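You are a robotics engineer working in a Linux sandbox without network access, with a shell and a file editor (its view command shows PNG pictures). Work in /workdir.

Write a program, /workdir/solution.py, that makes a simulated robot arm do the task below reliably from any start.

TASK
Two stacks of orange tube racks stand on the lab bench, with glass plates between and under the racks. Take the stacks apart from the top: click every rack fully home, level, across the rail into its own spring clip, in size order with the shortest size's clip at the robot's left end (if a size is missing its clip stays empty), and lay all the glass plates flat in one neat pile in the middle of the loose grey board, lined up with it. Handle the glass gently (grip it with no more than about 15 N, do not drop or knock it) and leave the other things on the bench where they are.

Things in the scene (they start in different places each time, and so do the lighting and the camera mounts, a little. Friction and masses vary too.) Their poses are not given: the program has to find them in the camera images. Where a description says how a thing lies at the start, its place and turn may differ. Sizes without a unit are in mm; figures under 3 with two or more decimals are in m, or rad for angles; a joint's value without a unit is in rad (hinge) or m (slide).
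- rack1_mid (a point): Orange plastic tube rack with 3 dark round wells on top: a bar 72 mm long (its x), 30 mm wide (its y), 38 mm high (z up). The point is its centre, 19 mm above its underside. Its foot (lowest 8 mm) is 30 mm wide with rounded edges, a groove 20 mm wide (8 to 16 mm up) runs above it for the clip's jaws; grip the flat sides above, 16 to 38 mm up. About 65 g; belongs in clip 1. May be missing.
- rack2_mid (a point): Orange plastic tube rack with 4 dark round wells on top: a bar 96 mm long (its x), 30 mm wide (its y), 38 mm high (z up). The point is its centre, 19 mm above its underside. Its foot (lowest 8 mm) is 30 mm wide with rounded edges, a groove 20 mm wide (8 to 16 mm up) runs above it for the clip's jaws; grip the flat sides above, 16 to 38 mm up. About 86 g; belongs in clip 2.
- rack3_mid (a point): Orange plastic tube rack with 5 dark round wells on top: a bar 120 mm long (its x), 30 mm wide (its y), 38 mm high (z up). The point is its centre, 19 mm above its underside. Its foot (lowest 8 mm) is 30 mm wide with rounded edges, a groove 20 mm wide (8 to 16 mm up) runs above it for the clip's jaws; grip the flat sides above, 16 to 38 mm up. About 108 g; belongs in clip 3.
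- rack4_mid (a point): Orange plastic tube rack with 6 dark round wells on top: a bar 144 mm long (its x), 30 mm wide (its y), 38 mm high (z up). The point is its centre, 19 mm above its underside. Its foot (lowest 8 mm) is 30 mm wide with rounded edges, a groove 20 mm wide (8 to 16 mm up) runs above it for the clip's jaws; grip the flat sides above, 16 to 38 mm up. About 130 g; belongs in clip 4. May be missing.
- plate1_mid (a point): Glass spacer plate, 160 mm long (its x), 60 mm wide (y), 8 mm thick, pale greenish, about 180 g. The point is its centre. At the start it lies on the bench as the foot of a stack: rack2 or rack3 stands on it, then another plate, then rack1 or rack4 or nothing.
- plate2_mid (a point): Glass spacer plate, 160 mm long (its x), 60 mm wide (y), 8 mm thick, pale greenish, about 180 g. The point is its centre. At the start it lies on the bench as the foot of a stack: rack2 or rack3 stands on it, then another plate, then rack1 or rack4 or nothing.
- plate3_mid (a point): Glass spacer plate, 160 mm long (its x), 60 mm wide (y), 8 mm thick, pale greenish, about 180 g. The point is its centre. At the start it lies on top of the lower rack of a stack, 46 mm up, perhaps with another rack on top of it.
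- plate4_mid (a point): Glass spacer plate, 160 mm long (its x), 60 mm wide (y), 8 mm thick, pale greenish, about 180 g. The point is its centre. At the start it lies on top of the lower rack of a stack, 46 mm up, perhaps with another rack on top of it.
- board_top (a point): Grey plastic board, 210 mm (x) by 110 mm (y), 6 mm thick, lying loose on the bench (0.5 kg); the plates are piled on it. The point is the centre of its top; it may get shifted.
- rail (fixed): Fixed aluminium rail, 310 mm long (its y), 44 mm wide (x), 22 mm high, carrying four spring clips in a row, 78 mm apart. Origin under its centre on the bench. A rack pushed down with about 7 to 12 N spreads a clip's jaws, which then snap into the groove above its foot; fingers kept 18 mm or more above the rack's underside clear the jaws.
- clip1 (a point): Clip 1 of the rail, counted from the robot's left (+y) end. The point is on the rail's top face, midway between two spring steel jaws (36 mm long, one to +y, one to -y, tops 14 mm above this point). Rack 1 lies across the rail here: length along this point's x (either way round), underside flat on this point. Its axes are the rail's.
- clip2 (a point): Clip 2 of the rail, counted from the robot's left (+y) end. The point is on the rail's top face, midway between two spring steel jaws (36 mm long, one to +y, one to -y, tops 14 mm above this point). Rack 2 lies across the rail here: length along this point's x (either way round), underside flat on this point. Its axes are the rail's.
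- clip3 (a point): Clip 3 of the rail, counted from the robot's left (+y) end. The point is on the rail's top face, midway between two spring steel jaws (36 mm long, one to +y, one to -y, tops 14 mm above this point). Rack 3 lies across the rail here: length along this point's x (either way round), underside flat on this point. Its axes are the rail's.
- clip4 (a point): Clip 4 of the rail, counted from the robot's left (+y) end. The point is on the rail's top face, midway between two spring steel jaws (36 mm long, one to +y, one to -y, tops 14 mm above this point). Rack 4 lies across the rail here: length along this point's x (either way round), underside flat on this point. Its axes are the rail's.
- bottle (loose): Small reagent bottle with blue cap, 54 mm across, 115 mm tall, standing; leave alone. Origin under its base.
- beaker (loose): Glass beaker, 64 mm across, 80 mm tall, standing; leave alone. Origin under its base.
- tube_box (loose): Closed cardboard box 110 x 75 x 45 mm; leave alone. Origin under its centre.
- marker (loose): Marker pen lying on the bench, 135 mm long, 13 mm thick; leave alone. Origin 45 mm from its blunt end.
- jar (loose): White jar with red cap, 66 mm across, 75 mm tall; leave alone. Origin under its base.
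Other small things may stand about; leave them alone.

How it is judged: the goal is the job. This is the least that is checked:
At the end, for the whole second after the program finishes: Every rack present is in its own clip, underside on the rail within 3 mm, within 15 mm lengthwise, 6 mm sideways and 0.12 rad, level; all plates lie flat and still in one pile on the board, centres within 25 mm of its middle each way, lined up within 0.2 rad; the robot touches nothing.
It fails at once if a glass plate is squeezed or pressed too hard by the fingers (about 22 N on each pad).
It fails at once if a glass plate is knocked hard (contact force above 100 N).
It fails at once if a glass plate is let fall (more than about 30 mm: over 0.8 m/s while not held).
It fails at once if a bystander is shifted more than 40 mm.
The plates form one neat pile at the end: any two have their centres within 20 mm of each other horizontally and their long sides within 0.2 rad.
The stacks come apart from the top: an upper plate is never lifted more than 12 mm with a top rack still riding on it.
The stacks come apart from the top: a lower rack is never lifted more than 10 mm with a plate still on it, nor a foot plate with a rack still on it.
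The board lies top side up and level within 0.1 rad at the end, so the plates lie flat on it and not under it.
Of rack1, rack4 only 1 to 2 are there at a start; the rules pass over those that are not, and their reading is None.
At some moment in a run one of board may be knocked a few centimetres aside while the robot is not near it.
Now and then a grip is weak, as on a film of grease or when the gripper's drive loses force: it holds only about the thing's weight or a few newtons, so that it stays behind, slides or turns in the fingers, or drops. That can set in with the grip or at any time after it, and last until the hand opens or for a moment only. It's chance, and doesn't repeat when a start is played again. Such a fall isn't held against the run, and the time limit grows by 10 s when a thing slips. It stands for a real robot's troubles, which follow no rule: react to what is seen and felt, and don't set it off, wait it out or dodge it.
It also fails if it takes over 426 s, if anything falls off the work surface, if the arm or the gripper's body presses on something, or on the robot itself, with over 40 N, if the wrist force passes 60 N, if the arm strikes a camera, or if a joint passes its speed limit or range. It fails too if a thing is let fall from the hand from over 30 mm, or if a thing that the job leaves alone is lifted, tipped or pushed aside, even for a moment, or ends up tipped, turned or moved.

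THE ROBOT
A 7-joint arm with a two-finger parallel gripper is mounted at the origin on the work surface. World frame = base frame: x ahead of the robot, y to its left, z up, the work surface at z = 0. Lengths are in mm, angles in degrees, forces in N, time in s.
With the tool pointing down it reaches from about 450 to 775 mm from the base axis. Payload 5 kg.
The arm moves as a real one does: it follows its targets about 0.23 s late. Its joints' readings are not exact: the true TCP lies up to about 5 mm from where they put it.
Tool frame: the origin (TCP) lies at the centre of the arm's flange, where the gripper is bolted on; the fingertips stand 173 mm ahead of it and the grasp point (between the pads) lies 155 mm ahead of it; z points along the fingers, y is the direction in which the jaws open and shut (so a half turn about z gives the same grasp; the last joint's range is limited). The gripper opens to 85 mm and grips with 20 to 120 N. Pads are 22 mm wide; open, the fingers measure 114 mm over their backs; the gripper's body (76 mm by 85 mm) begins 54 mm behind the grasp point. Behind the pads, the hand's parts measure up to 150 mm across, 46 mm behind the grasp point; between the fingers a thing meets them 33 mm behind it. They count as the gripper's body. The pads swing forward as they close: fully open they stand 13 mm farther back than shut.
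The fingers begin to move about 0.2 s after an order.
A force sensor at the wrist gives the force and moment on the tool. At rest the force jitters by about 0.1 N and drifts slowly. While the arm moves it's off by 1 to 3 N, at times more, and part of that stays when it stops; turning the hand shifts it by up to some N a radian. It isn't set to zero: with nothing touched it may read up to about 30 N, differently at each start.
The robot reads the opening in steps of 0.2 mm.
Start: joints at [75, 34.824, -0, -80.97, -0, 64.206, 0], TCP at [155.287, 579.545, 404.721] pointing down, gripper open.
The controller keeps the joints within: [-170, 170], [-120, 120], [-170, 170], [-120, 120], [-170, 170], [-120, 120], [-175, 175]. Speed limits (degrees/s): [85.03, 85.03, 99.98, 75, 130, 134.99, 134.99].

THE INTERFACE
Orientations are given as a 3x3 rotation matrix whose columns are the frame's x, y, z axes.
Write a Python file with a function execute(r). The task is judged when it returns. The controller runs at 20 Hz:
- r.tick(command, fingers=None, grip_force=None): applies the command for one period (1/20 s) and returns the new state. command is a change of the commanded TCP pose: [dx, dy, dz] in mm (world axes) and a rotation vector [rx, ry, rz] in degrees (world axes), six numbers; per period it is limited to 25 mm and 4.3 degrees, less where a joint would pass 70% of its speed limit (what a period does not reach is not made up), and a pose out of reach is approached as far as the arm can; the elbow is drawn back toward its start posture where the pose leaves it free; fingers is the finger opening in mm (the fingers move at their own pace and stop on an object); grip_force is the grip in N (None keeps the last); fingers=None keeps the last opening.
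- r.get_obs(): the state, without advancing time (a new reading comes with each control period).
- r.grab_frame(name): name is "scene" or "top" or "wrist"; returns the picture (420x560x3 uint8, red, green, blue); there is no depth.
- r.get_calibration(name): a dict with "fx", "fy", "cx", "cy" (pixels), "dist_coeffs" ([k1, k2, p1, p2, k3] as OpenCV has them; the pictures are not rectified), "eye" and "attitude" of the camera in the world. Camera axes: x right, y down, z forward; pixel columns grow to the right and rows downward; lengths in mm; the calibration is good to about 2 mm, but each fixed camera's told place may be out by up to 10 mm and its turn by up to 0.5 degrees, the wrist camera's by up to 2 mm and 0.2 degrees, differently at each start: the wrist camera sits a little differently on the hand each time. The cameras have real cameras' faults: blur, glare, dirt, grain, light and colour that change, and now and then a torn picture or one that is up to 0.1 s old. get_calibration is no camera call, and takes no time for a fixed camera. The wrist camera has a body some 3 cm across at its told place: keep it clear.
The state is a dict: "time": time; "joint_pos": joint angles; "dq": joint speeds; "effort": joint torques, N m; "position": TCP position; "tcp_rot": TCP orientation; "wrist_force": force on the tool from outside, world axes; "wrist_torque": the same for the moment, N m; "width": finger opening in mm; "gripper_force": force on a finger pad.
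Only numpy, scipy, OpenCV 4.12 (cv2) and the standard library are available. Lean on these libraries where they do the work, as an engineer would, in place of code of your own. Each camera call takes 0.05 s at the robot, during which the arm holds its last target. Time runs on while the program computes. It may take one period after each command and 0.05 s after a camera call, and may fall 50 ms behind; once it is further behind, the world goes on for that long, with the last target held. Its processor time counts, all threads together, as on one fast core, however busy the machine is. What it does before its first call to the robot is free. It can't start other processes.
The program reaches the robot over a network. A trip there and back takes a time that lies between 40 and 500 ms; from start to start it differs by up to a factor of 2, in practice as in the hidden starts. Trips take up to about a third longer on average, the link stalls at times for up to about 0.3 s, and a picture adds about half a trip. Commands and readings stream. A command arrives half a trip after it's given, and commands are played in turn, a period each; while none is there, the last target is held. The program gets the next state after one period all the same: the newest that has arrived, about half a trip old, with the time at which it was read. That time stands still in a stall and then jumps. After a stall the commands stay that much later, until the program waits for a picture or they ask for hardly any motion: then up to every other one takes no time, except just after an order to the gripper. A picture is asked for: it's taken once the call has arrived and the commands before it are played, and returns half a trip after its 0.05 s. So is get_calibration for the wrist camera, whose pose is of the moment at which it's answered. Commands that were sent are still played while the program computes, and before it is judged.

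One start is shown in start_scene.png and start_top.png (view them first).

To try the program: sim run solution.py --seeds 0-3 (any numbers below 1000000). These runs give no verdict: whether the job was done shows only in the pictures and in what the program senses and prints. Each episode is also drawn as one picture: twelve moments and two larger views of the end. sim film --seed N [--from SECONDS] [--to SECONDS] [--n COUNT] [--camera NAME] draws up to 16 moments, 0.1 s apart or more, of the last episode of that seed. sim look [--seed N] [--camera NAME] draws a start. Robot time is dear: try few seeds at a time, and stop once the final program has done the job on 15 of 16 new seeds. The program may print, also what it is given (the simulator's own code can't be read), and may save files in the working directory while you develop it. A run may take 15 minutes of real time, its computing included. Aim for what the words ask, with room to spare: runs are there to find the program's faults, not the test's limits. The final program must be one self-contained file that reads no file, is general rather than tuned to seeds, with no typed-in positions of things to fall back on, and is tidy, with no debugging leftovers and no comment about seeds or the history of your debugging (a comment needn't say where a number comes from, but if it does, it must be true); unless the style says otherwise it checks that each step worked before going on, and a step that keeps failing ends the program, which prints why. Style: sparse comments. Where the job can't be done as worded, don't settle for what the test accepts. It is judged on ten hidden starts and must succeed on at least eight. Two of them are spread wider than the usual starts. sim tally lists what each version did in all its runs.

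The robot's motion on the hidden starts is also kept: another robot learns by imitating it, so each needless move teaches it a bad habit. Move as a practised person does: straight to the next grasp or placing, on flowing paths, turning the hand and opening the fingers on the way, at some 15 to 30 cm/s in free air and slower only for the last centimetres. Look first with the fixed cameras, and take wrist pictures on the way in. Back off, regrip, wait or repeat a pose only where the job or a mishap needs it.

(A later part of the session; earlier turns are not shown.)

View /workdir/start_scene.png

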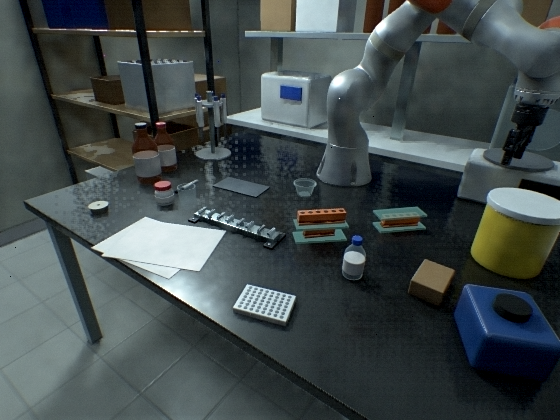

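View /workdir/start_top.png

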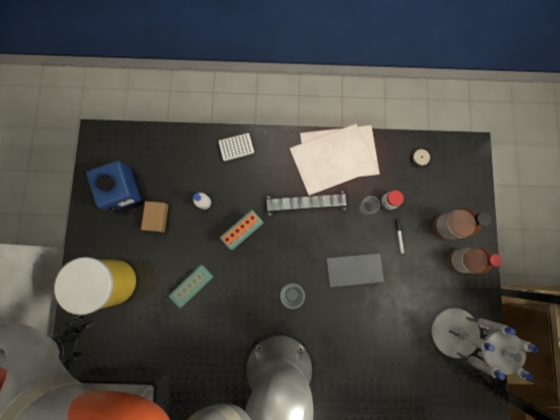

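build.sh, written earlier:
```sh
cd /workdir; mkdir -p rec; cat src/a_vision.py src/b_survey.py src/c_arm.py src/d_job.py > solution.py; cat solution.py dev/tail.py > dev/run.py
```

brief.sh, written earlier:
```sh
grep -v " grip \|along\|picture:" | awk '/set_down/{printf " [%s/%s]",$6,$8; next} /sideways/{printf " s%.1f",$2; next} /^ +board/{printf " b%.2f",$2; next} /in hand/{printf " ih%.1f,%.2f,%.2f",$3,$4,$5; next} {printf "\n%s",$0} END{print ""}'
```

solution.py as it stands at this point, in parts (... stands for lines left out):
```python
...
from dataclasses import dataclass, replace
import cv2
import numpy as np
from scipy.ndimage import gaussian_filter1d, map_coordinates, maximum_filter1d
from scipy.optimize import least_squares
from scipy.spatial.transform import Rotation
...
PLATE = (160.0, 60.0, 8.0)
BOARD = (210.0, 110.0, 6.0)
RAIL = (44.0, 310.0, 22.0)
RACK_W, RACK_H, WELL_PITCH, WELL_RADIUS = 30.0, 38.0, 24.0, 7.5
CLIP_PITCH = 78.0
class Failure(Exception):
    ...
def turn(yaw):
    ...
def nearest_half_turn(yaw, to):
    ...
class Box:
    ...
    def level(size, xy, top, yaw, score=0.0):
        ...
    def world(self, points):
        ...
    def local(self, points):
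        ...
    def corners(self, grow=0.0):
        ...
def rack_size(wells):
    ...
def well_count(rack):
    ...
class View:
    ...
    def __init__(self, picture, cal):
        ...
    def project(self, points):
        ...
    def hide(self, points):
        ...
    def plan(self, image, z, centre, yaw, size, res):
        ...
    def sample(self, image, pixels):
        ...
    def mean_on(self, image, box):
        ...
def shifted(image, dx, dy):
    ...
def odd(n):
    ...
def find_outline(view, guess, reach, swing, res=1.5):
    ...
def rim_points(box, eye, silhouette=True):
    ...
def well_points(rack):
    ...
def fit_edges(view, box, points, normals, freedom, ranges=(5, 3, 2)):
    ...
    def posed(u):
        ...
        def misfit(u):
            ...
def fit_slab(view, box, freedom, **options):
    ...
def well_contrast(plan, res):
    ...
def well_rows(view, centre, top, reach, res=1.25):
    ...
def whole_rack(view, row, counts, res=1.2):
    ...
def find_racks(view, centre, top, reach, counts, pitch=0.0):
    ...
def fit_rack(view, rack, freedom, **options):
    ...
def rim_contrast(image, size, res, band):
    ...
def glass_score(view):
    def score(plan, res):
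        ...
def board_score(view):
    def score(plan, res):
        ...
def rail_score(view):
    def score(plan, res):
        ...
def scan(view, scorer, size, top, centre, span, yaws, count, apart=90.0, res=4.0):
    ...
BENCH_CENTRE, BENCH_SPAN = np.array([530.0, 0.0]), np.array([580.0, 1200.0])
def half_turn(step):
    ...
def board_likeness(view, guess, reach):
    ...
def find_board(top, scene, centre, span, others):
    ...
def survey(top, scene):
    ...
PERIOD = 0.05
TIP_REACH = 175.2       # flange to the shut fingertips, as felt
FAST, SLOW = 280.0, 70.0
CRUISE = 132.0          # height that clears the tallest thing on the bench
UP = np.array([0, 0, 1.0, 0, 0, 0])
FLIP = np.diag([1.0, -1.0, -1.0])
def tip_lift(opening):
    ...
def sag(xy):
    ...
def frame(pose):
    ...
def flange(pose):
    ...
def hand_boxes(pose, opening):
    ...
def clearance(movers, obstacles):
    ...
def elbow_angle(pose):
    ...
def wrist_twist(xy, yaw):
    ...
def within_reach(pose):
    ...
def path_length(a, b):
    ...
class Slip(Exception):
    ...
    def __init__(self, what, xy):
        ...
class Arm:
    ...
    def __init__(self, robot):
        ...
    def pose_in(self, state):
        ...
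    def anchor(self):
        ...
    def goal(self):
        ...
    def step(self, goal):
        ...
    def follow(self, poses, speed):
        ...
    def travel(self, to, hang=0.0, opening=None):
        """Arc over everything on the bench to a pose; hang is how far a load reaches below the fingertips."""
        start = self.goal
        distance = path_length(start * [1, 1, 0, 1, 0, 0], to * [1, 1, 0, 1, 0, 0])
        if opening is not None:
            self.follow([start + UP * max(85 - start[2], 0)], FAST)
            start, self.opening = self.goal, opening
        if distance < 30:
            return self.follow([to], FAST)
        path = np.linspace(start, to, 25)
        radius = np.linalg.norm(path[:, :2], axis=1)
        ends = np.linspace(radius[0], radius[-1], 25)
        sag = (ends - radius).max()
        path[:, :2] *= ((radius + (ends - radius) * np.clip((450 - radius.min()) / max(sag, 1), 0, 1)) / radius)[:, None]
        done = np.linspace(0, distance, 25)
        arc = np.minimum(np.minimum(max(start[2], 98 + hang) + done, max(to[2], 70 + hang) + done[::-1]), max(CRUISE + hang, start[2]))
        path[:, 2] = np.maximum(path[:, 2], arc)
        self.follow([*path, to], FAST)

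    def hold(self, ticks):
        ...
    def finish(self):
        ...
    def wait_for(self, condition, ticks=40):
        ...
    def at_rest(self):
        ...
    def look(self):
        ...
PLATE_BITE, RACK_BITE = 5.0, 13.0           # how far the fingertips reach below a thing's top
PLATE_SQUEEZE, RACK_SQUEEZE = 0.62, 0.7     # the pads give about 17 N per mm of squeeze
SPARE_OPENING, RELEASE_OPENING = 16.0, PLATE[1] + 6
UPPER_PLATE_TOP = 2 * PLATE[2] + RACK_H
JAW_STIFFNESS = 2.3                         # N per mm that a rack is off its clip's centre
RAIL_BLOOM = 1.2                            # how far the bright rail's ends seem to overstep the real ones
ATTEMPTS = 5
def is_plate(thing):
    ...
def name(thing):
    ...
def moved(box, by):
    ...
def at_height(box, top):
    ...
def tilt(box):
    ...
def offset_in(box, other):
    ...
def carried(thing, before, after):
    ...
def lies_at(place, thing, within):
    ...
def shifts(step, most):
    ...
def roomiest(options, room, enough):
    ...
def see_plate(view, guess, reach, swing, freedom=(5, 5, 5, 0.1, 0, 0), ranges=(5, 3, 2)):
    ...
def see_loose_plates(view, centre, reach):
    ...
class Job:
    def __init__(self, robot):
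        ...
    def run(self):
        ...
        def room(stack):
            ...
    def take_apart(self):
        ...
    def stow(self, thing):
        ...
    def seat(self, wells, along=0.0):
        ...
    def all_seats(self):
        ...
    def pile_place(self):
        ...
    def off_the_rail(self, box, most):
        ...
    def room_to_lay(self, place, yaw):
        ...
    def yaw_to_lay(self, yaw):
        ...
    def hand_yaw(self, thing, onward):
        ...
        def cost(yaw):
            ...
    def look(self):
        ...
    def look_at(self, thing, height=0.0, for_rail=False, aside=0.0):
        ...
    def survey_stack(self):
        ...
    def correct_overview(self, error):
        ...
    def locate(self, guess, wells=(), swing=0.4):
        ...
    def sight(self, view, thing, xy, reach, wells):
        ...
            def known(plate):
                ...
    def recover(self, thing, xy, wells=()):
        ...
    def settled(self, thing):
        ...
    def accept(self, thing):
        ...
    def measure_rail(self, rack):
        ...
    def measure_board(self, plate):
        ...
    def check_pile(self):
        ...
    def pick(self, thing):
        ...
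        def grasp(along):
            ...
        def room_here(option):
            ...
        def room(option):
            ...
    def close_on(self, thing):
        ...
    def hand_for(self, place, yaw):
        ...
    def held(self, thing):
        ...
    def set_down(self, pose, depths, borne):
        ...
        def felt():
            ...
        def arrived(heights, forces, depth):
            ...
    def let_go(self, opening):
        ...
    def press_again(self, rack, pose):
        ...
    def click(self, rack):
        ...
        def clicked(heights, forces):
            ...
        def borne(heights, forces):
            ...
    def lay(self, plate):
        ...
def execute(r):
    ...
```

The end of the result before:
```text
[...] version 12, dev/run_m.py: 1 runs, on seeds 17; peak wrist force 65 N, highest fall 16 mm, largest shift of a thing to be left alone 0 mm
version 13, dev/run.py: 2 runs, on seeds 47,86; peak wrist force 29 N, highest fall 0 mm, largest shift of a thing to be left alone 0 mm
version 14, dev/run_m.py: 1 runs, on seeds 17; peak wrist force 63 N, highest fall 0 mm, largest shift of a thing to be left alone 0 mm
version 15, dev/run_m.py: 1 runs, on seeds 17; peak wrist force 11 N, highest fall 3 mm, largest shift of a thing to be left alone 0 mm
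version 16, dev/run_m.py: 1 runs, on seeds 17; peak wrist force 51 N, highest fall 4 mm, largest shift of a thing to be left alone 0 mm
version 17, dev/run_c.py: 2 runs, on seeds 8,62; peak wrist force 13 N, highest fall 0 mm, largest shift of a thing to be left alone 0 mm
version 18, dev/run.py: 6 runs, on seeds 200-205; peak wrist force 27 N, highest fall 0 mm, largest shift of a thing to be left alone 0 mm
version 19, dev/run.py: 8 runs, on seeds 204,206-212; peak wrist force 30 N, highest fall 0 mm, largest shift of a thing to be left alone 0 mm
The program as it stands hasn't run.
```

```bash
cd /workdir && python - <<'E'
exec(open('dev/ed.py').read())
sub(C,"sag = (ends - radius).max()","inward = (ends - radius).max()")
sub(C,"/ max(sag, 1), 0, 1))","/ max(inward, 1), 0, 1))")
E
sh dev/build.sh; python -m pyflakes solution.py 2>&1 | head; cat dev/brief.sh; tail -30 /tmp/log | cut -c1-250; ls -t pics | head -30; ls dev
```

```text
grep -v " grip \|picture:\|printed:" | awk '/set_down/{printf " [%s/%s]",$6,$8; next} /sideways/{printf " s%.1f",$2; next} /^ +board/{printf " b%.2f",$2; next} /in hand/{printf " ih%.1f,%.2f,%.2f",$3,$4,$5; next} {printf "\n%s",$0} END{print ""}'
      24.7 set_down h 0.34 cmd 0.0 F 5.1 pad 11.4 jaws -0.3 -0.6 side 1.1
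    30.1 grip rack 2 [421.22 -84.85  46.    -0.93   0.     0.  ] w 29.8 pad 12.5 dF [-3.05  1.22 14.87] bias 1.1
        sideways -1.3939917420013948
      33.9 set_down h 0.44 cmd 0.2 F 6.6 pad 15.6 jaws 7.9 -2.6 side 1.7
    39.1 grip a plate [419.05 -82.72   8.    -0.79  -0.    -0.  ] w 59.7 pad 10.5 dF [-2.93  0.13 14.42] bias 1.4
       board 1.0
      43.8 set_down h 0.48 cmd 0.0 F 5.1 pad 11.3 jaws -0.4 -0.5 side 0.9
    50.2 grip rack 4 [ 593.63 -338.36   92.     -0.8    -0.     -0.  ] w 29.6 pad 14.8 dF [-1.58  1.04  5.33] bias 2.2
        sideways -1.2421462627208328
      55.4 set_down h 0.28 cmd -0.6 F 5.2 pad 15.5 jaws 7.6 -2.2 side 2.1
    60.3 grip a plate [ 590.78 -332.2    54.     -0.88   -0.     -0.  ] w 59.7 pad 9.9 dF [-2.08  1.83  5.66] bias 2.2
       board 1.0
      66.4 set_down h 0.04 cmd -0.7 F 5.8 pad 11.7 jaws -0.3 -0.4 side 1.1
    72.5 grip rack 3 [ 589.31 -333.17   46.     -0.82    0.      0.  ] w 29.6 pad 13.8 dF [0.24 0.43 5.81] bias 2.2
        sideways 0.924766359172541
      77.4 set_down h 0.31 cmd 0.2 F 5.1 pad 15.5 jaws 6.8 -2.8 side 2.4
    82.7 grip a plate [ 591.07 -336.06    8.     -0.91   -0.     -0.  ] w 59.7 pad 9.9 dF [-2.64  1.12  7.51] bias 2.4
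       board 1.0
      88.5 set_down h 0.13 cmd 0.0 F 4.0 pad 11.5 jaws 0.1 -0.6 side 1.0
    final 0.80 [ 2.25 -0.71 -0.  ]
    grabs 17 views 16
seed 204 drawn, picture: /workdir/pics/film_44_204.png
seed 206 drawn, picture: /workdir/pics/film_44_206.png
seed 207 drawn, picture: /workdir/pics/film_44_207.png
seed 208 drawn, picture: /workdir/pics/film_44_208.png
seed 209 drawn, picture: /workdir/pics/film_44_209.png
seed 210 drawn, picture: /workdir/pics/film_44_210.png
seed 211 drawn, picture: /workdir/pics/film_44_211.png
seed 212 drawn, picture: /workdir/pics/film_44_212.png
8 run
film_44_212.png
film_44_211.png
film_44_210.png
film_44_209.png
film_44_208.png
film_44_207.png
film_44_206.png
film_44_204.png
film_36_205.png
film_36_204.png
film_36_203.png
film_36_202.png
film_36_201.png
film_36_200.png
film_30_62.png
film_30_8.png
film_28_17.png
part_3_17.png
film_27_17.png
part_2_17.png
film_26_17.png
film_25_86.png
film_25_47.png
film_23_17.png
part_1_3.png
film_22_3.png
film_21_7.png
film_20_62.png
film_20_33.png
film_20_9.png
brief.sh
build.sh
clipcal.py
coarse.py
coarse2.py
ed.py
lib0.py
mishap.py
p0.py
p1.py
p2.py
run.py
run_c.py
run_m.py
show.py
t1.py
t2.py
t3.py
t4.py
t5.py
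t6.py
t7.py
tail.py
```

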